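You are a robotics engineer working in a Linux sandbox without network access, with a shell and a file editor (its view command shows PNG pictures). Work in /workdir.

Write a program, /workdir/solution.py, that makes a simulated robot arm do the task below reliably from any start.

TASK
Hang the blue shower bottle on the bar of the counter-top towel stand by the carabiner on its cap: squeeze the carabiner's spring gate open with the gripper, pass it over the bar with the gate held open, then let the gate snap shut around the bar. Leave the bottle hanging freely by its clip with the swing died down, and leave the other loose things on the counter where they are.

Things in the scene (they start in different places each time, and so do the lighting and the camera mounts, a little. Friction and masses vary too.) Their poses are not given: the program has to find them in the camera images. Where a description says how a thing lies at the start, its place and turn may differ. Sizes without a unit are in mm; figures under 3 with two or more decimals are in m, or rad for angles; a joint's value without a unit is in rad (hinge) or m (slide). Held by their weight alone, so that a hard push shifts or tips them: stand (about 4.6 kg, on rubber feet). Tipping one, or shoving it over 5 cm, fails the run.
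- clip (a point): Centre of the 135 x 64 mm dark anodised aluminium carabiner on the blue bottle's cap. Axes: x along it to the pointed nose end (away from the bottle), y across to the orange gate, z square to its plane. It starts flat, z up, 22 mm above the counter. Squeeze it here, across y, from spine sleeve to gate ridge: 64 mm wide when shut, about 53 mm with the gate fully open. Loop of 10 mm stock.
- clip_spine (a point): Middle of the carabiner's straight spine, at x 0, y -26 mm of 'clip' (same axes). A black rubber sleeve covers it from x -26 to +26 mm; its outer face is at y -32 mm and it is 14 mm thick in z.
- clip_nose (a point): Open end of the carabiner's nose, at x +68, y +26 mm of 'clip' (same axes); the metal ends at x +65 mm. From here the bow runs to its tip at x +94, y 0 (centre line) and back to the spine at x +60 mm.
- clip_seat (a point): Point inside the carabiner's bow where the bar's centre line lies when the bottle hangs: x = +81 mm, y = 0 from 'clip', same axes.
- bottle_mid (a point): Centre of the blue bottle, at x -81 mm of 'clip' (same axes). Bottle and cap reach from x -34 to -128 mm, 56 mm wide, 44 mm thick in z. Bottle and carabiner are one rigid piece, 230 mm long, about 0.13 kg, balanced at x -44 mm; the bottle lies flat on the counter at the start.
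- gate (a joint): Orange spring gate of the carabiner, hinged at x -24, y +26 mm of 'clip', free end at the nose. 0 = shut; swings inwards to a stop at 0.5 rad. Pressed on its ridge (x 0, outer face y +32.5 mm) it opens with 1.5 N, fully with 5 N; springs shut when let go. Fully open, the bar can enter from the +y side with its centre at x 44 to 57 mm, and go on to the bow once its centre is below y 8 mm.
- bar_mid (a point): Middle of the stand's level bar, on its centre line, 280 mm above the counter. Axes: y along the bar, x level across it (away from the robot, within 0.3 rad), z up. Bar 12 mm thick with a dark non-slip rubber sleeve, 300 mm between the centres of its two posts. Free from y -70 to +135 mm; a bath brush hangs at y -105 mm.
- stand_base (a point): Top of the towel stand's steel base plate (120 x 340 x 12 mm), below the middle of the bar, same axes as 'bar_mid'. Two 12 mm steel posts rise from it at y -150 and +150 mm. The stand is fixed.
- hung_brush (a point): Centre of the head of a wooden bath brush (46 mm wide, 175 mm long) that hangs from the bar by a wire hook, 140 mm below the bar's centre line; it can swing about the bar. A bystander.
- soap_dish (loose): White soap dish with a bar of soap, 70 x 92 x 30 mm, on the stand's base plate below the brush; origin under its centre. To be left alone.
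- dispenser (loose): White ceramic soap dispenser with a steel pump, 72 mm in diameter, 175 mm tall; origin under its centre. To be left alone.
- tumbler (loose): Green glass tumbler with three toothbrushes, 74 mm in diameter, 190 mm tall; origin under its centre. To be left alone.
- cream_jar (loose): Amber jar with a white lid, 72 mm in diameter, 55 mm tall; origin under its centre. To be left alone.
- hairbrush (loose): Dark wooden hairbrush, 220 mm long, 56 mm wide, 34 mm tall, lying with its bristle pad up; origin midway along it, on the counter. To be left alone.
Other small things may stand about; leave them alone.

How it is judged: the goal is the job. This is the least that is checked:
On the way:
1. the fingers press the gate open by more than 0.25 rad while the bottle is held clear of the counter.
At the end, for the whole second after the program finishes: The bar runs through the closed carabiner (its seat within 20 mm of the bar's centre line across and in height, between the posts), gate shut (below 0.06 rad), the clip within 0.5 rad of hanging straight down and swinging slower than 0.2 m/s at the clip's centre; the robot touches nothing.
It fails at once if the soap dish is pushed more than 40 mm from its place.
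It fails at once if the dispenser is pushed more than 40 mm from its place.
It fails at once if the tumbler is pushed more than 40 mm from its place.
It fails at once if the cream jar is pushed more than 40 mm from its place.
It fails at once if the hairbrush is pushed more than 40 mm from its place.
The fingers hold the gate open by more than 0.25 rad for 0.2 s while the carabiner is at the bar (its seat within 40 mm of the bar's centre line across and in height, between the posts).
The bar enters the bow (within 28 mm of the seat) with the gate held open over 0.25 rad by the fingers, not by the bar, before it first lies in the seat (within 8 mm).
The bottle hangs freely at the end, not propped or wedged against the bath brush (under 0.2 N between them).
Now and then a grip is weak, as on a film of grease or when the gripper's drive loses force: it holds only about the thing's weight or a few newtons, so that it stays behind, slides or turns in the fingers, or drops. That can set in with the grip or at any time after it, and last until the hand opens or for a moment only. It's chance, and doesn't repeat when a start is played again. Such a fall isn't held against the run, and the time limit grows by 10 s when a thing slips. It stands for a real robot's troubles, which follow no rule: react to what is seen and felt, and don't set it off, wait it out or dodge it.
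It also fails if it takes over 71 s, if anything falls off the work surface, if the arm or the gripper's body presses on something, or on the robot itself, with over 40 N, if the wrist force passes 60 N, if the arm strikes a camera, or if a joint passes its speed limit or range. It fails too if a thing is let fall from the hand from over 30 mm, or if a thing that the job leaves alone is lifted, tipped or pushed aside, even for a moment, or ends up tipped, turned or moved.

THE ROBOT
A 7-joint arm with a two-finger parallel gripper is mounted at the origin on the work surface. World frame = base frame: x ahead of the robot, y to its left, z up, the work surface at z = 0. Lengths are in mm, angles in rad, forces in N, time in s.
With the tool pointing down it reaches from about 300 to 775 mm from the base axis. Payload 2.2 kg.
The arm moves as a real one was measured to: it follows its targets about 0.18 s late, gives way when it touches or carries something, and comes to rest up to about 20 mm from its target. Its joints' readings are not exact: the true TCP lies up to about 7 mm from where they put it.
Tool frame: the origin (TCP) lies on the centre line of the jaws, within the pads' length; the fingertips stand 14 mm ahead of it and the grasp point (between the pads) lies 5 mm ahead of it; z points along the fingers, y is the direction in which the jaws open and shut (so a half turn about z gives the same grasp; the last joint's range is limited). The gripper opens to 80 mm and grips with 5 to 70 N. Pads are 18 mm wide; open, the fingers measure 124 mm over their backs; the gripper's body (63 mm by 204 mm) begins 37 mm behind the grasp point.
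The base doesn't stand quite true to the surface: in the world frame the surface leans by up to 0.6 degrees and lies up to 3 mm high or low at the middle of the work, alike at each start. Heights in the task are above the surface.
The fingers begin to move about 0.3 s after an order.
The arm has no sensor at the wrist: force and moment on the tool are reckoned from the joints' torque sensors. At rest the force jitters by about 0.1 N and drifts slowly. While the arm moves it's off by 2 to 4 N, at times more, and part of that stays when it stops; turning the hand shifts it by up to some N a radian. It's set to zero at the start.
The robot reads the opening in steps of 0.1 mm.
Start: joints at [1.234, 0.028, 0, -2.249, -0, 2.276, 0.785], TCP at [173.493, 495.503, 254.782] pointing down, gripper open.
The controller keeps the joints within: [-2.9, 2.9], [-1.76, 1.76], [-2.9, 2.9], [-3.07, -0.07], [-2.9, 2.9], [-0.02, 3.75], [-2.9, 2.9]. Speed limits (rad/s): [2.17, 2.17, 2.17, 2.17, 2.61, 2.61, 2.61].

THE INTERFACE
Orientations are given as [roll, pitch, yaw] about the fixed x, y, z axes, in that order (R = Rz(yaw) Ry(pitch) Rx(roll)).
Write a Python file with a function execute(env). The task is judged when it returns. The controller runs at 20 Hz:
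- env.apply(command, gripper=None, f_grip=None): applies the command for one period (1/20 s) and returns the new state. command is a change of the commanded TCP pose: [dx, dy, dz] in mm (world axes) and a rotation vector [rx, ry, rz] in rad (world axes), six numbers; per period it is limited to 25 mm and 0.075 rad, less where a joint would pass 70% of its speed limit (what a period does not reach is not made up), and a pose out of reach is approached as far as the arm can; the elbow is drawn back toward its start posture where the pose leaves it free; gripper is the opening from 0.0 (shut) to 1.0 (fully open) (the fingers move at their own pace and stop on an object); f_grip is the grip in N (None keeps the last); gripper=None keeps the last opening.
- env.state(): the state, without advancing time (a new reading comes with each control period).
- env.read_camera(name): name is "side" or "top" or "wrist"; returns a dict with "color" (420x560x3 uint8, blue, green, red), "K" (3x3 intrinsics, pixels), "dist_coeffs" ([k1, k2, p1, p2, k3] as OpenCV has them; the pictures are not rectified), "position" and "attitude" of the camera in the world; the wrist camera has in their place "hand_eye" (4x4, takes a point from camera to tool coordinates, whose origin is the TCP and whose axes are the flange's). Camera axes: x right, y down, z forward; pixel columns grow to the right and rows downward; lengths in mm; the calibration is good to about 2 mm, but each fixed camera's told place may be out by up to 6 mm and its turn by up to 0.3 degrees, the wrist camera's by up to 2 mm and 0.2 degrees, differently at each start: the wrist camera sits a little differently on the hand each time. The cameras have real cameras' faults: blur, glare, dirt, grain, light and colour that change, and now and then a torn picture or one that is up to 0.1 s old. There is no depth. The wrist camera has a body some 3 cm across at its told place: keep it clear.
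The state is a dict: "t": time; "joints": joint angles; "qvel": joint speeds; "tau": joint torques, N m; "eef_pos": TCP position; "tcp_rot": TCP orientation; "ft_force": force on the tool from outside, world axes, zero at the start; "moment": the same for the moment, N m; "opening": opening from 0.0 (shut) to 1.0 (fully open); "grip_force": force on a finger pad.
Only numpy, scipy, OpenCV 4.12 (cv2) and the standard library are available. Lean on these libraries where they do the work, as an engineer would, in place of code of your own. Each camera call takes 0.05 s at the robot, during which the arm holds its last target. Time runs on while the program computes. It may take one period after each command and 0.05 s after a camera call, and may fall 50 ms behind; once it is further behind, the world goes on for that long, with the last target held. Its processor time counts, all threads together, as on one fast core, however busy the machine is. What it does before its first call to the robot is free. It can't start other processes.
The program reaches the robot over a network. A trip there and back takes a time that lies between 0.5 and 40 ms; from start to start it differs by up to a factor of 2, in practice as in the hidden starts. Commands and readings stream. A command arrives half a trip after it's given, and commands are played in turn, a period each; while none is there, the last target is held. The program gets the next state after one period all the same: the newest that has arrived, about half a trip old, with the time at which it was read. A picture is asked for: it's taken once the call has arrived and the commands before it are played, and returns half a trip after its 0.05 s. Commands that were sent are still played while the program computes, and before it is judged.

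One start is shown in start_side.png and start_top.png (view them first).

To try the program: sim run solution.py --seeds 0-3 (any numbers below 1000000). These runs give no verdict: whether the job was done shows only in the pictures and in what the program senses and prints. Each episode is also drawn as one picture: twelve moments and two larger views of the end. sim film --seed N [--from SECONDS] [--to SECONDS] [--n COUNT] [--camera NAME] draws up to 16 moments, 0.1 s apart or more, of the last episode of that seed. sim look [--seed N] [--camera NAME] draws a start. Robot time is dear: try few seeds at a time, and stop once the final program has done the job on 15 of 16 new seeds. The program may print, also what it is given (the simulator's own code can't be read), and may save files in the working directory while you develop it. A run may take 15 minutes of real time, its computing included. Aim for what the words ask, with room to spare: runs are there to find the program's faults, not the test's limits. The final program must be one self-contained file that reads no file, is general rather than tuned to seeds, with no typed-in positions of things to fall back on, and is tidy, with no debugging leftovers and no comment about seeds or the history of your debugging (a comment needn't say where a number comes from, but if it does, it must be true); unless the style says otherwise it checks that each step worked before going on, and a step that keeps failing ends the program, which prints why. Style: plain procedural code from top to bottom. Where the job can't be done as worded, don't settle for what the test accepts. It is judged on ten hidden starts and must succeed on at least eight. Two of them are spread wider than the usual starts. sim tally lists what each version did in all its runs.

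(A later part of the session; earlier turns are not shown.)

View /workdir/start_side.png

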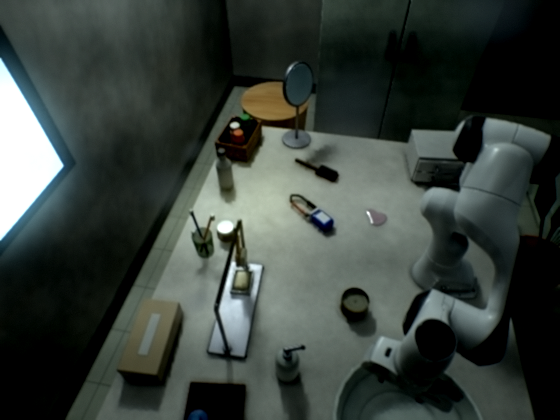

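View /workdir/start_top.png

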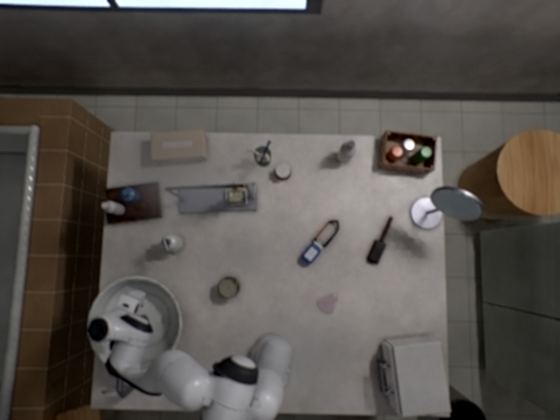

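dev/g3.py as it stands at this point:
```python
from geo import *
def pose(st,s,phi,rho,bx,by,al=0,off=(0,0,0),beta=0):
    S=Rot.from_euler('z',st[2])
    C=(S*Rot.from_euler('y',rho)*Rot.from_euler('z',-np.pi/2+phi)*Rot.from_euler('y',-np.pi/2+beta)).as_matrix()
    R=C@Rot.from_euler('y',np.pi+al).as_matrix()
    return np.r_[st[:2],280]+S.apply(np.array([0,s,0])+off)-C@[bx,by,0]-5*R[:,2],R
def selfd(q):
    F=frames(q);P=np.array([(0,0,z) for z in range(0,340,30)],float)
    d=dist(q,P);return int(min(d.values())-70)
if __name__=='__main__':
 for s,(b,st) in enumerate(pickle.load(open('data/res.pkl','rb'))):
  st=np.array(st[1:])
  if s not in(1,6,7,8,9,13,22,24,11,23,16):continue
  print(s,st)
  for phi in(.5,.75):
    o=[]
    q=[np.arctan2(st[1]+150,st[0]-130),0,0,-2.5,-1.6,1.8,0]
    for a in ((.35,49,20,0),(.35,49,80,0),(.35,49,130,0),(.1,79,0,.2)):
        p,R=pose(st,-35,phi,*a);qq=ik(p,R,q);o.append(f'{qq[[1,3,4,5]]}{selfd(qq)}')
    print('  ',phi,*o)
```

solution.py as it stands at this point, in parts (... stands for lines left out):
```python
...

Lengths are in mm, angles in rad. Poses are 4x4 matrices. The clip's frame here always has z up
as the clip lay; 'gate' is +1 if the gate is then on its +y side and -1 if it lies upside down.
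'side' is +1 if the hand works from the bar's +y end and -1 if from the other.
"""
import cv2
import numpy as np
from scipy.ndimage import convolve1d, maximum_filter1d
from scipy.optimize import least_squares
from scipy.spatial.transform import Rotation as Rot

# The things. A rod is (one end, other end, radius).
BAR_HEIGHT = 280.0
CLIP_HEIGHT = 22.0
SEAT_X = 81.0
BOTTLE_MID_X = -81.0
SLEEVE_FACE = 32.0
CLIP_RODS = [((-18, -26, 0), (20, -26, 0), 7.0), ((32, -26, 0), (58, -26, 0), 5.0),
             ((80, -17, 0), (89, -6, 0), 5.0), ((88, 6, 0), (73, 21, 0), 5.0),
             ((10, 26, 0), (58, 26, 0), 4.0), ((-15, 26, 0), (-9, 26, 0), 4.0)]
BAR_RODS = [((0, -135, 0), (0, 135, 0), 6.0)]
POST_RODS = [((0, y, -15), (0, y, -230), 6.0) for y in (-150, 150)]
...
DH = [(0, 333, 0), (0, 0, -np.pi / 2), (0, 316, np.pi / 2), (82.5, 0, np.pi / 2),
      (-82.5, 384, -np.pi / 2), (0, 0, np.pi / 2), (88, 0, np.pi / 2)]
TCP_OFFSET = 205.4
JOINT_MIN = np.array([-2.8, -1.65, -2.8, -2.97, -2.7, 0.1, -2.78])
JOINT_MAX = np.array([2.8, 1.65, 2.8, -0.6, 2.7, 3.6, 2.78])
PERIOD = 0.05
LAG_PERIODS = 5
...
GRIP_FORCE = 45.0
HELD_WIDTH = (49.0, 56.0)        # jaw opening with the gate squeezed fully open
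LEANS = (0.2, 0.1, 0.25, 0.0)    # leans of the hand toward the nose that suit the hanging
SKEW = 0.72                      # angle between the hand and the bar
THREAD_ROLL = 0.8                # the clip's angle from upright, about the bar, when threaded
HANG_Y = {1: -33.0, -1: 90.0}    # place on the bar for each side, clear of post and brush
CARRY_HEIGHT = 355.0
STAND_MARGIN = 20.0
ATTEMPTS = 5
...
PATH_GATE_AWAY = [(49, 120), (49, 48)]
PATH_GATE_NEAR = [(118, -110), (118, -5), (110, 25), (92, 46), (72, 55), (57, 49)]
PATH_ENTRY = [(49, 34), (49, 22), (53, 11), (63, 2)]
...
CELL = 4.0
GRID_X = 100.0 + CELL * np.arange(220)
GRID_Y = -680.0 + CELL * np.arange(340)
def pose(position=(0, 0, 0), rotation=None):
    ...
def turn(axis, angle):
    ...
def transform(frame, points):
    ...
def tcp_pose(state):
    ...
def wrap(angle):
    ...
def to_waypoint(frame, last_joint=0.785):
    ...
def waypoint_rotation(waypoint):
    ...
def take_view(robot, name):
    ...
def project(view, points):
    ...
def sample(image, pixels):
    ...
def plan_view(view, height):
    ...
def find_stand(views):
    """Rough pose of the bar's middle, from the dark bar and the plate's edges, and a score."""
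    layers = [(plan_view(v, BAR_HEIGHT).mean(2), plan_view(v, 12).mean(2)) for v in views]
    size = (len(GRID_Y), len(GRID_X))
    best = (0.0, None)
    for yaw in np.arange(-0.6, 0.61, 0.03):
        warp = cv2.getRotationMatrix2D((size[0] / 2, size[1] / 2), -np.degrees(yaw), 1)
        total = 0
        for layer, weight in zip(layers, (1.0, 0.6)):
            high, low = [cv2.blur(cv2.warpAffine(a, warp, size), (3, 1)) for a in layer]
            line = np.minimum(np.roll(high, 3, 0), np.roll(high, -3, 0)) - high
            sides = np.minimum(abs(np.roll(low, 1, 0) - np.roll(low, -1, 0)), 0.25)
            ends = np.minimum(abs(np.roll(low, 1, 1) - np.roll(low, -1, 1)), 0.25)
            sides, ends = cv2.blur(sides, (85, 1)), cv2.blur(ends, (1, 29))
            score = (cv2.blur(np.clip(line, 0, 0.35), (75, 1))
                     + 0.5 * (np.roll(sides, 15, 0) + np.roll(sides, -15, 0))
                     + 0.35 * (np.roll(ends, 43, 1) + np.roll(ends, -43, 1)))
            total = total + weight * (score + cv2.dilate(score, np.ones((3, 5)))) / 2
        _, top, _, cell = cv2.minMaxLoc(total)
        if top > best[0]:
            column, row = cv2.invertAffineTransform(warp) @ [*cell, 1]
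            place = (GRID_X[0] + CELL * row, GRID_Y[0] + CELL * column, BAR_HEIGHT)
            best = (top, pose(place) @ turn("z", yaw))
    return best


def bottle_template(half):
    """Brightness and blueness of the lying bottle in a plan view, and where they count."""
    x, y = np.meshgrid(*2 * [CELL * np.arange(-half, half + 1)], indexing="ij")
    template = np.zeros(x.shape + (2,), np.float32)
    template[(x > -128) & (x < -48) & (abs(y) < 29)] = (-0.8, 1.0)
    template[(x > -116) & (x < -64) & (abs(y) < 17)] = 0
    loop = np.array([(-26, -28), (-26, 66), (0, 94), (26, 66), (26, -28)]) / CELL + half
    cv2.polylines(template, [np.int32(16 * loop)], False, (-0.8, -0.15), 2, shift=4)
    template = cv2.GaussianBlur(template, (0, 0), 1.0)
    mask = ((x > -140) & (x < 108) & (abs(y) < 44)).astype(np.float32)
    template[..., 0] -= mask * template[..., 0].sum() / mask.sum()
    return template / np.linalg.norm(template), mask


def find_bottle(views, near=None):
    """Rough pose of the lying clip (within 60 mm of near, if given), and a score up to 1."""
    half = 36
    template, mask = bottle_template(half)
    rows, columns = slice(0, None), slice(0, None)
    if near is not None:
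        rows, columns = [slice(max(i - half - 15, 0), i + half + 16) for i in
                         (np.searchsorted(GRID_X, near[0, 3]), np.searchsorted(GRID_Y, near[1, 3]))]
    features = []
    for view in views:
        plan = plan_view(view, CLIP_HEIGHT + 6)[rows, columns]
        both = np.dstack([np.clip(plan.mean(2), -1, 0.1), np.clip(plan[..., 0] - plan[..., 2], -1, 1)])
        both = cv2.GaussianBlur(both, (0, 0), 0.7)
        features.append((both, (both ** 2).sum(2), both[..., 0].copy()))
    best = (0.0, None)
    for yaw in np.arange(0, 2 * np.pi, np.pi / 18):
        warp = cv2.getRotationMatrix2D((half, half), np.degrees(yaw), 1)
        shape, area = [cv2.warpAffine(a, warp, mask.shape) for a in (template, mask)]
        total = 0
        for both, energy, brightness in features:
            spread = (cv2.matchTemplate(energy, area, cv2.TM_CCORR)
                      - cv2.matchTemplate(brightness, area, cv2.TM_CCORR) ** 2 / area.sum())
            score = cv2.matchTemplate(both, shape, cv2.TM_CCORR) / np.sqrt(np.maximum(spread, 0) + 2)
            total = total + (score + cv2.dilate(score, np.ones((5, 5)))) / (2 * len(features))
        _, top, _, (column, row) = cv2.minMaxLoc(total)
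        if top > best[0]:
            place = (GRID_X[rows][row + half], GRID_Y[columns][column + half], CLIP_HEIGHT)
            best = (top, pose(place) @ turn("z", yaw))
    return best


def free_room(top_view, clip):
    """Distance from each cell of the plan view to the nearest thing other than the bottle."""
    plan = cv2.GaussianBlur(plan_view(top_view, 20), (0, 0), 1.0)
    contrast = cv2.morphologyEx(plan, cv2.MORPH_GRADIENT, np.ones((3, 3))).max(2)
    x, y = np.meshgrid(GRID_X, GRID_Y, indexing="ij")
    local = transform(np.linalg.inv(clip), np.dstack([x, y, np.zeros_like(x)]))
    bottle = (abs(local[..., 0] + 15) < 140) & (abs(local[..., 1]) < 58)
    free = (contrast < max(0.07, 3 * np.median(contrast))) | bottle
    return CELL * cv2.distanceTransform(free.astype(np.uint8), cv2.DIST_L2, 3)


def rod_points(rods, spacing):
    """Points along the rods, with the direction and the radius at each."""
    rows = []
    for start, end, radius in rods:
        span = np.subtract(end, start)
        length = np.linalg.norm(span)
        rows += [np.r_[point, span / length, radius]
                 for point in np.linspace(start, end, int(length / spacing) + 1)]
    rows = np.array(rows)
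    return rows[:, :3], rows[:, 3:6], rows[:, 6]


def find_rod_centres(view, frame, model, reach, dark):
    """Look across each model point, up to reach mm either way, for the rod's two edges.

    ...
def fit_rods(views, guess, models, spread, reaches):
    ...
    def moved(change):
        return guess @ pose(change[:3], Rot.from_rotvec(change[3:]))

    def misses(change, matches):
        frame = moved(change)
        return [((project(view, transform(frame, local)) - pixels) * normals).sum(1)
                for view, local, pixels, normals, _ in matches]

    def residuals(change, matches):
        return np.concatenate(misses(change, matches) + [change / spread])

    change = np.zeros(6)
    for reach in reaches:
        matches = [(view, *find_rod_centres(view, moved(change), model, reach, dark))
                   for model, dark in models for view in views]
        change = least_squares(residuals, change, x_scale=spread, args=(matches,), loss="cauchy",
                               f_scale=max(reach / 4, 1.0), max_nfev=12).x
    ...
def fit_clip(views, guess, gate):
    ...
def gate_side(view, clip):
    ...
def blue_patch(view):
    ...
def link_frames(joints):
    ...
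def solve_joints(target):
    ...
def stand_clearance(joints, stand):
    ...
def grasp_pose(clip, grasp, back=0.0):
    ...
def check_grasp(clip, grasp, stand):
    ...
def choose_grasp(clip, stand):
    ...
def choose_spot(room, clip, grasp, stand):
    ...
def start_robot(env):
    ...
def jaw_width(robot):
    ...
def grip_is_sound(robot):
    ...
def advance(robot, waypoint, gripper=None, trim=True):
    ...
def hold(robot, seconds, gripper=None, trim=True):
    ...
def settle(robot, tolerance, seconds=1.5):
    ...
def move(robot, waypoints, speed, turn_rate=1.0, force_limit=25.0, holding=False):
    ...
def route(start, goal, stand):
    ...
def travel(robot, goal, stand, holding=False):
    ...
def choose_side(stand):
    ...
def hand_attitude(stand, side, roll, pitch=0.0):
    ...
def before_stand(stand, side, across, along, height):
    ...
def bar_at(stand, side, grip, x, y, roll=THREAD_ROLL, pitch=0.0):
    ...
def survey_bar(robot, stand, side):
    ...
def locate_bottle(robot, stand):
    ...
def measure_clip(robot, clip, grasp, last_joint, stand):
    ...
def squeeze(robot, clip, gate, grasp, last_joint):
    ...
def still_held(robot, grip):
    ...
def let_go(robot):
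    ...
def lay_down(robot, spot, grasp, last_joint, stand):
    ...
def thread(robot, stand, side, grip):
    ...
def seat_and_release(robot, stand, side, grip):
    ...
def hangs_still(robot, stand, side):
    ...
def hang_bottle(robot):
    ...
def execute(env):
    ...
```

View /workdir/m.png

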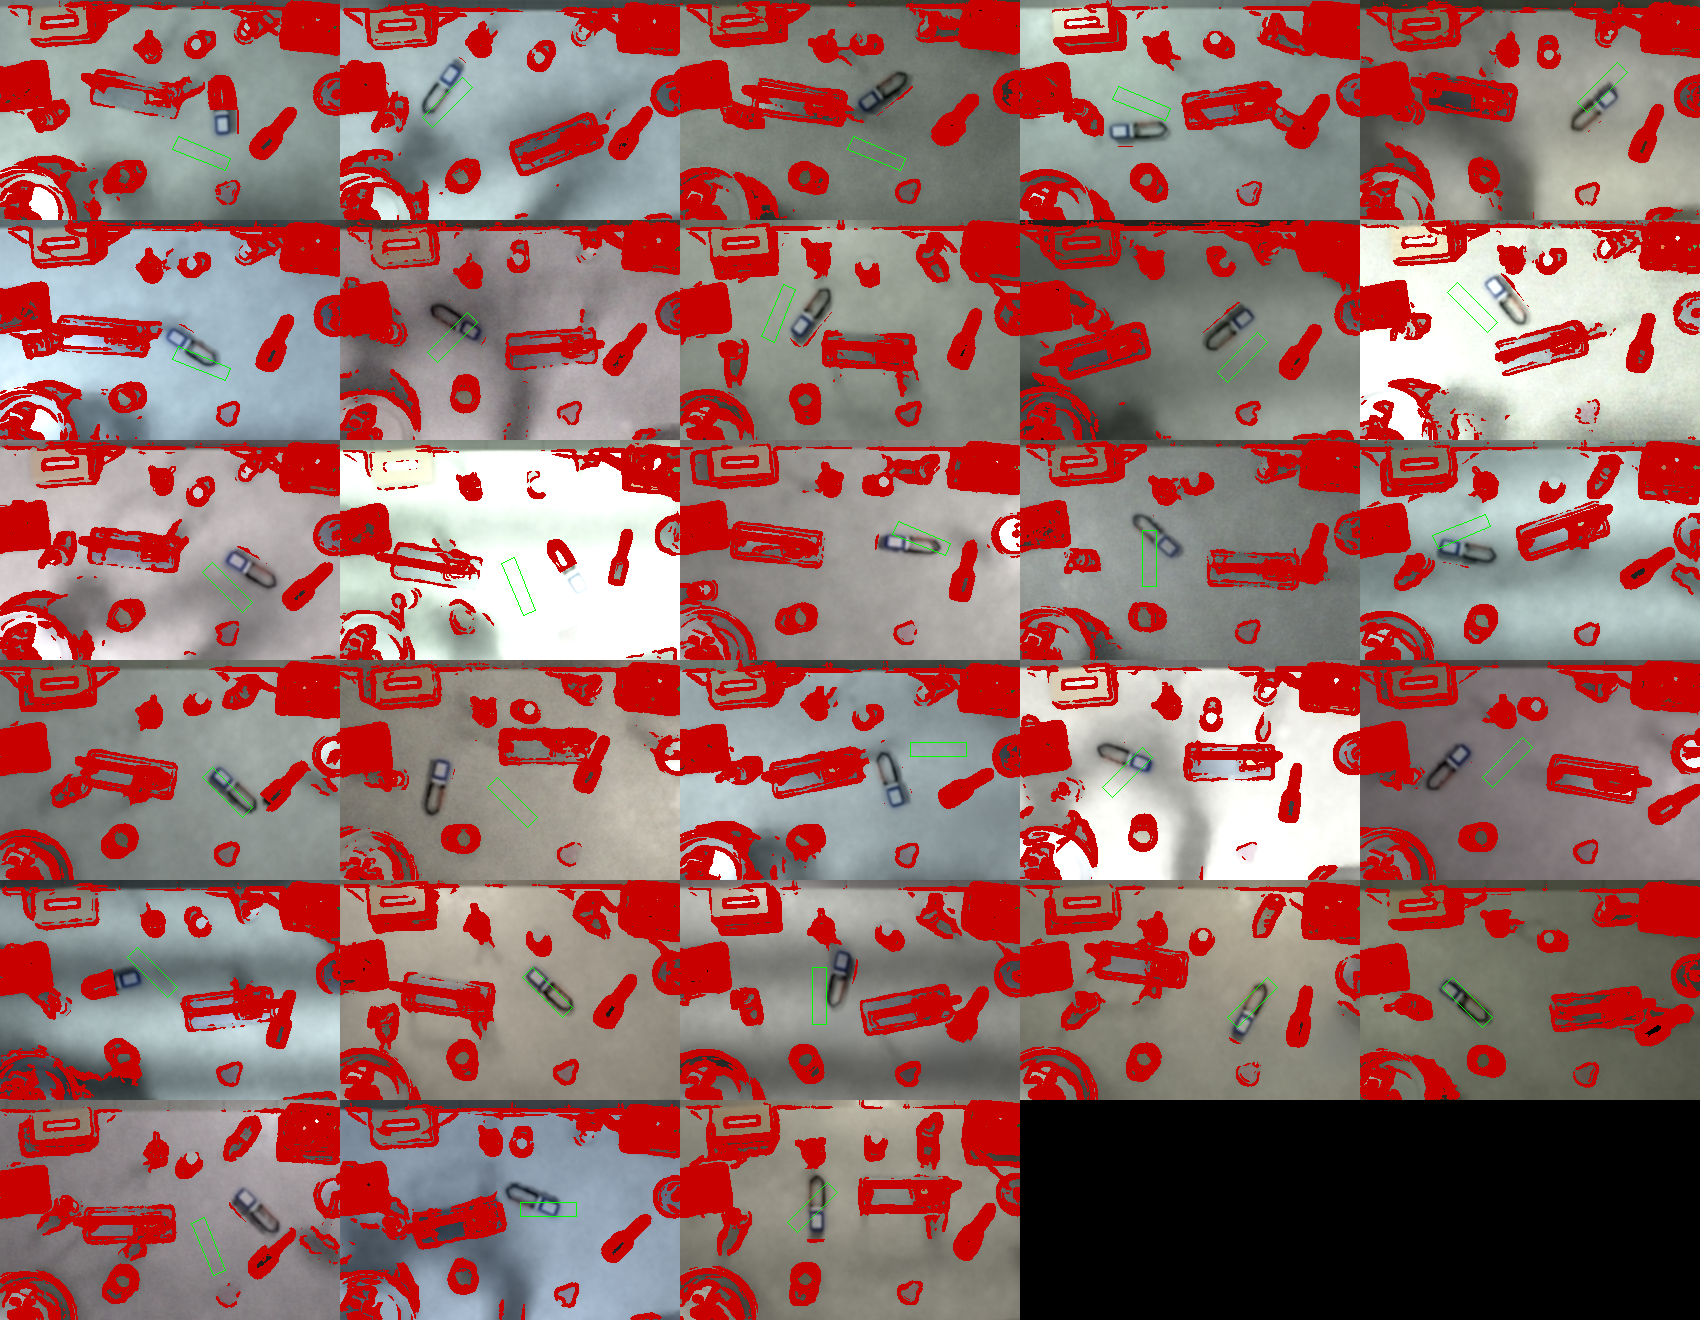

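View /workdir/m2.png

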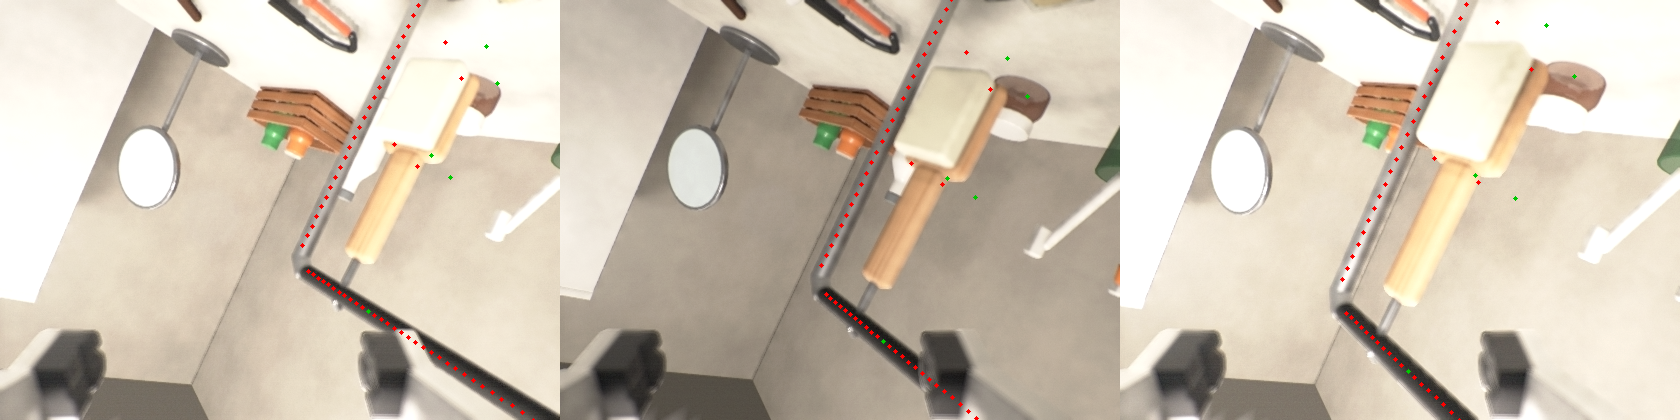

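```bash
cd /workdir; python3 - <<'E'
import re
s=open('solution.py').read()
a=s.index('def bottle_template');b=s.index('def free_room')
s=s[:a]+'''def find_bottle(views, near=None):
    """Rough pose of the lying clip and a score up to 1: a blue body with a dark loop at its end.

    If the pose near is given, only the counter about it is searched.
    """
    maps = []
    for view in views:
        plan = cv2.GaussianBlur(plan_view(view, CLIP_HEIGHT + 6), (0, 0), 0.7)
        line = cv2.morphologyEx(plan.mean(2), cv2.MORPH_BLACKHAT, np.ones((7, 7)))
        maps.append((np.clip((plan[..., 0] - plan[..., 2]) / 0.4, 0, 1), np.minimum(line / 0.4, 1)))
    x, y = np.meshgrid(GRID_X, GRID_Y, indexing="ij")
    blobs = sum(cv2.GaussianBlur(blue, (0, 0), 6) for blue, _ in maps) * (np.hypot(x, y) < 850)
    if near is not None:
        middle = transform(near, (BOTTLE_MID_X, 0, 0))
        blobs *= np.hypot(x - middle[0], y - middle[1]) < 60

    def ring(corners):
        return rod_points([((*a, 0), (*b, 0), 0) for a, b in zip(corners, corners[1:])], 10)[0]

    body = ring([(-54, -22), (-54, 22), (-121, 22), (-121, -22), (-54, -22)])
    round_body = ring([(-45, 46), (-146, 46), (-146, -46), (-45, -46)])
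    loop = ring([(-20, -26), (66, -26), (94, 0), (66, 26), (-20, 26)])
    off_loop = np.vstack([ring([(-10, 0), (62, 0)]),
                          ring([(0, -46), (74, -46), (118, 0), (74, 46), (0, 46)])])
    yaws = np.arange(0, 2 * np.pi, np.pi / 24)
    shifts = np.stack(np.meshgrid(*2 * [np.arange(-24, 25, 4.0)]), -1).reshape(-1, 2)

    def mean_over(image, points, middle):
        """For each yaw and shift, the mean of the map over the points."""
        spun = np.exp(1j * yaws)[:, None] * (points[:, 0] - BOTTLE_MID_X + 1j * points[:, 1])
        spun = np.stack([spun.real, spun.imag], -1) + middle - (GRID_X[0], GRID_Y[0])
        cells = (spun[:, None] + shifts[:, None])[..., ::-1] / CELL
        return sample(image, cells.reshape(-1, len(points), 2)).mean(1).reshape(len(yaws), 13, 13)

    best = (0.0, near)
    for _ in range(3 if near is None else 1):
        peak = np.unravel_index(blobs.argmax(), blobs.shape)
        middle = np.array([x[peak], y[peak]])
        blobs *= np.hypot(x - middle[0], y - middle[1]) > 70
        total = 0
        for blue, line in maps:
            score = (mean_over(blue, body, middle) - mean_over(blue, round_body, middle)
                     + mean_over(line, loop, middle) - mean_over(line, off_loop, middle)) / 2
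            total = total + (score + maximum_filter(score, (1, 5, 5))) / (2 * len(maps))
        yaw, shift = divmod(total.argmax(), len(shifts))
        if total.max() > best[0]:
            best = (total.max(), pose((*(middle + shifts[shift]), CLIP_HEIGHT))
                    @ turn("z", yaws[yaw]) @ pose((-BOTTLE_MID_X, 0, 0)))
    return best


'''+s[b:]
s=s.replace("import convolve1d, maximum_filter1d","import convolve1d, maximum_filter, maximum_filter1d")
s=s.replace('''    best = (0.0, None)
    for yaw in np.arange(-0.6''','''    reach = np.hypot(*np.meshgrid(GRID_X, GRID_Y, indexing="ij"))
    reachable = np.uint8((reach > 300) & (reach < 780) & (abs(GRID_Y) < 500))
    best = (0.0, None)
    for yaw in np.arange(-0.6''').replace("cv2.minMaxLoc(total)\n        if top > best[0]:\n            column","cv2.minMaxLoc(total, cv2.warpAffine(reachable, warp, size))\n        if top > best[0]:\n            column")
s=s.replace('''    def residuals(change, matches):
        return np.concatenate(misses(change, matches) + [change / spread])
''','''    def residuals(change, matches, scale):
        miss = np.concatenate(misses(change, matches))
        return np.r_[0.5 * miss / (1 + (miss / scale) ** 2) ** 0.4, change / spread]
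''').replace('''        change = least_squares(residuals, change, x_scale=spread, args=(matches,), loss="cauchy",
                               f_scale=max(reach / 4, 1.0), max_nfev=12).x''','''        change = least_squares(residuals, change, x_scale=spread, args=(matches, reach / 2),
                               max_nfev=12).x''')
open('solution.py','w').write(s)
E
cd dev; cat >> t1.py <<'E'
    old=pickle.load(open('data/res.pkl','rb'))
    print(np.array([np.r_[show(c)[:2]-b[1:3],wrap(show(c)[5]-b[3]),show(s)[:2]-t[1:3]] for (c,s),(b,t) in zip(res,old)]).T)
E
python3 t1.py
```

```text
0 0.62 [ 561. -200.    0.] 0.69 [597.4  135.    -0.21] 1 (0.2, 0) -2.61 True [380.   -80.    -0.39] [0.23 0.3  0.03 0.02]
1 0.83 [611.74 277.31   2.49] 0.98 [ 401.66 -188.84    0.36] -1 (0.2, 0) 2.18 True [560.   260.     2.36] [0.21 0.31 0.03 0.02]
2 0.74 [ 621.31 -144.26   -0.92] 1.02 [569.89 197.75  -0.15] 1 (0.2, 0) -1.81 True [ 360.   -120.     -1.96] [0.2  0.3  0.03 0.03]
3 0.79 [456.   191.    -1.57] 0.99 [ 555.4  -155.44    0.15] -1 (0.2, 0) -1.05 True [560.   200.    -1.96] [0.27 0.32 0.03 0.02]
4 0.55 [ 526.69 -239.74    2.23] 0.98 [592.28 238.87  -0.15] 1 (0.2, 0) 1.67 True [ 460.   -240.      2.36] [0.21 0.3  0.03 0.03]
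5 0.73 [ 455.5  -102.15   -2.09] 0.97 [515.56 263.26  -0.09] 1 (0.2, 0) -1.19 True [ 400.   -140.     -1.96] [0.21 0.32 0.03 0.03]
6 0.79 [580.5  230.15   1.05] 0.93 [ 466.38 -163.28    0.09] -1 (0.0, 1) 0.12 False [520.   240.     2.36] [0.22 0.32 0.04 0.03]
7 0.76 [620.26 142.69  -0.65] 1.03 [459.58 -71.31  -0.06] 1 (0.2, 0) -1.66 True [600.   280.    -0.39] [0.22 0.32 0.03 0.02]
8 0.64 [ 526.69 -147.74    2.23] 0.96 [452.75 345.24   0.27] 1 (0.2, 0) 1.97 True [ 420.   -200.      2.36] [0.21 0.31 0.03 0.03]
9 0.6 [635.74  86.69  -2.49] 0.84 [466.51 -49.39   0.27] -1 (0.1, 0) 0.16 True [640.   220.    -2.36] [0.21 0.3  0.04 0.02]
10 0.65 [ 447.5  -334.15   -2.09] 0.93 [540.87 140.91  -0.12] 1 (0.2, 0) -1.3 True [ 380.   -240.     -2.36] [0.22 0.32 0.03 0.02]
11 0.56 [ 486.15 -219.5     0.52] 0.66 [474.57 288.37  -0.18] 1 (0.0, 1) -0.16 False [ 480.   -200.      1.57] [0.21 0.31 0.04 0.02]
12 0.68 [ 557.43 -256.31   -1.7 ] 0.89 [563.04 291.34  -0.12] 1 (0.2, 0) -1.38 True [ 560.   -260.     -1.57] [0.23 0.34 0.04 0.02]
13 0.7 [601.28 149.28   0.79] 0.73 [ 456.6  -245.61   -0.03] -1 (0.0, 1) 0.24 False [540. 200.   0.] [0.22 0.32 0.04 0.02]
14 0.69 [531.04 225.76  -1.83] 0.77 [ 619.53 -133.43    0.33] -1 (0.2, 0) -0.6 True [360.   -60.    -1.96] [0.22 0.34 0.03 0.03]
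15 0.73 [ 442.72 -269.28   -2.36] 0.91 [524.64 161.36  -0.18] 1 (0.2, 0) -1.1 True [ 580.   -280.     -2.36] [0.22 0.32 0.03 0.02]
16 0.79 [457.76 292.96   2.88] 0.83 [ 640. -144.    0.] -1 (0.2, 0) 2.18 True [480.   180.    -2.75] [0.21 0.29 0.03 0.02]
17 0.74 [ 518.24 -159.04    0.26] 1.01 [532.04 133.27   0.21] 1 (0.0, 1) 0.23 False [360.   -80.    -0.39] [0.21 0.31 0.04 0.03]
18 0.8 [591.   278.83   1.18] 0.92 [ 572. -160.    0.] -1 (0.0, 1) 0.05 False [500.   260.     2.36] [0.21 0.3  0.04 0.02]
19 0.79 [534.72 333.28   2.36] 0.94 [ 505.97 -254.01   -0.18] -1 (0.2, 0) 2.49 True [460.   280.     2.36] [0.2  0.3  0.03 0.02]
20 0.87 [563.04 242.24   1.83] 0.79 [ 467.53 -234.36    0.12] -1 (0.1, 0) 2.67 True [560.   240.     2.36] [0.21 0.31 0.03 0.02]
21 0.68 [ 514.69 -172.26   -2.23] 0.87 [512.58 246.87  -0.15] 1 (0.2, 0) -0.97 True [ 420.   -120.     -2.36] [0.21 0.3  0.03 0.02]
22 0.76 [561.76  48.96   2.88] 0.94 [ 456.5  -222.29    0.21] -1 (0.2, 0) 1.5 True [480.   160.     2.75] [0.21 0.3  0.04 0.02]
23 0.75 [ 474.15 -244.5    -0.52] 0.9 [641.08 186.99  -0.15] 1 (0.2, 0) -2.32 True [ 520.   -160.     -0.79] [0.21 0.31 0.03 0.02]
24 0.77 [482.69 239.74  -2.23] 0.89 [ 468.12 -271.56    0.09] -1 (0.2, 0) -0.19 True [480.   240.    -2.36] [0.21 0.3  0.03 0.03]
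25 0.68 [ 518.72 -357.28   -2.36] 0.92 [484. 156.   0.] 1 (0.2, 0) -0.96 True [ 400.   -180.     -2.75] [0.23 0.34 0.03 0.03]
26 0.71 [587.   -77.17   1.18] 0.84 [494.44 202.99   0.24] 1 (-0.27, 1) -1.08 False [ 540.   -140.      1.57] [0.22 0.33 0.11 0.03]
27 0.71 [573. 136.   0.] 0.75 [ 600. -212.    0.] -1 (0.2, 0) -2.18 True [560.   140.    -0.79] [0.23 0.33 0.03 0.02]
0.6158856 [ 497. -224.   22.    0.    0.    0.] 1 [ 504.55 -224.86   25.75   -0.     -0.      0.11] 0.5636363636363636 0.07953524589538574 0.06853222846984863
0.6858071 [ 565. -216.   22.    0.    0.    0.] 1 [ 568.21 -212.15   28.72    0.      0.      0.08] 0.9818181818181818 0.04638504981994629 0.06162142753601074
0.6497035 [ 568.31 -213.43   22.      0.      0.      0.13] 1 [ 568.53 -211.08   28.8     0.      0.01    0.08] 0.9636363636363636 0.04810953140258789 0.06450009346008301
0.6858071 [ 565. -216.   22.    0.    0.    0.] 1 [ 567.78 -211.65   28.12    0.01   -0.01    0.08] 0.9818181818181818 0.046900033950805664 0.11348915100097656
[597.4  135.   280.     0.     0.    -0.21] [606.58 133.29 291.74   0.01  -0.    -0.21] [[0.93 1.   1.  ]
 [0.92 0.56 0.41]] 0.2662053108215332
[[-3.   -0.26 -2.69  4.   -5.31 -0.5  -3.5   0.26 -1.31 -0.26  3.5   2.15  1.43  1.28  3.04  2.72  1.76 -1.76 -1.   -1.28 -4.96 -1.31 -2.24 -1.85  2.69  2.72 -1.
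  -3.  ]
 [ 8.   -2.69  3.74  3.    0.26  1.85 -1.85  2.69 -3.74  6.69  5.85  4.5  11.69  5.28 -2.24  2.72 -3.04  0.96  2.83 -2.72 -1.76  3.74  0.96  7.5  -0.26  2.72 -1.17
   4.  ]
 [ 0.    0.04 -0.04  0.   -0.04  0.    0.    0.04 -0.04 -0.04  0.    0.    0.04 -0.09 -0.09 -0.09 -0.09 -0.09 -0.04 -0.09  0.09  0.04 -0.09  0.    0.04  0.09 -0.04
   0.  ]
 [-0.63 -1.02  0.69 -0.64 -3.86 -1.66  1.95 -1.32 -1.77  2.09  1.35  0.03  5.32 -0.66 -0.33  0.03  0.    0.72  0.    0.03  2.65  0.69 -0.12  0.69  1.99  0.    1.4
   0.  ]
 [ 0.07  1.63 -0.05 -0.65 -3.41 -2.5   1.39  0.16 -1.87 -0.8  -0.08 -0.   -0.56  0.07 -2.05 -0.    0.   -0.77 -0.   -0.   -0.08 -0.05  3.14 -0.05 -0.09  0.   -0.8
   0.  ]]
```

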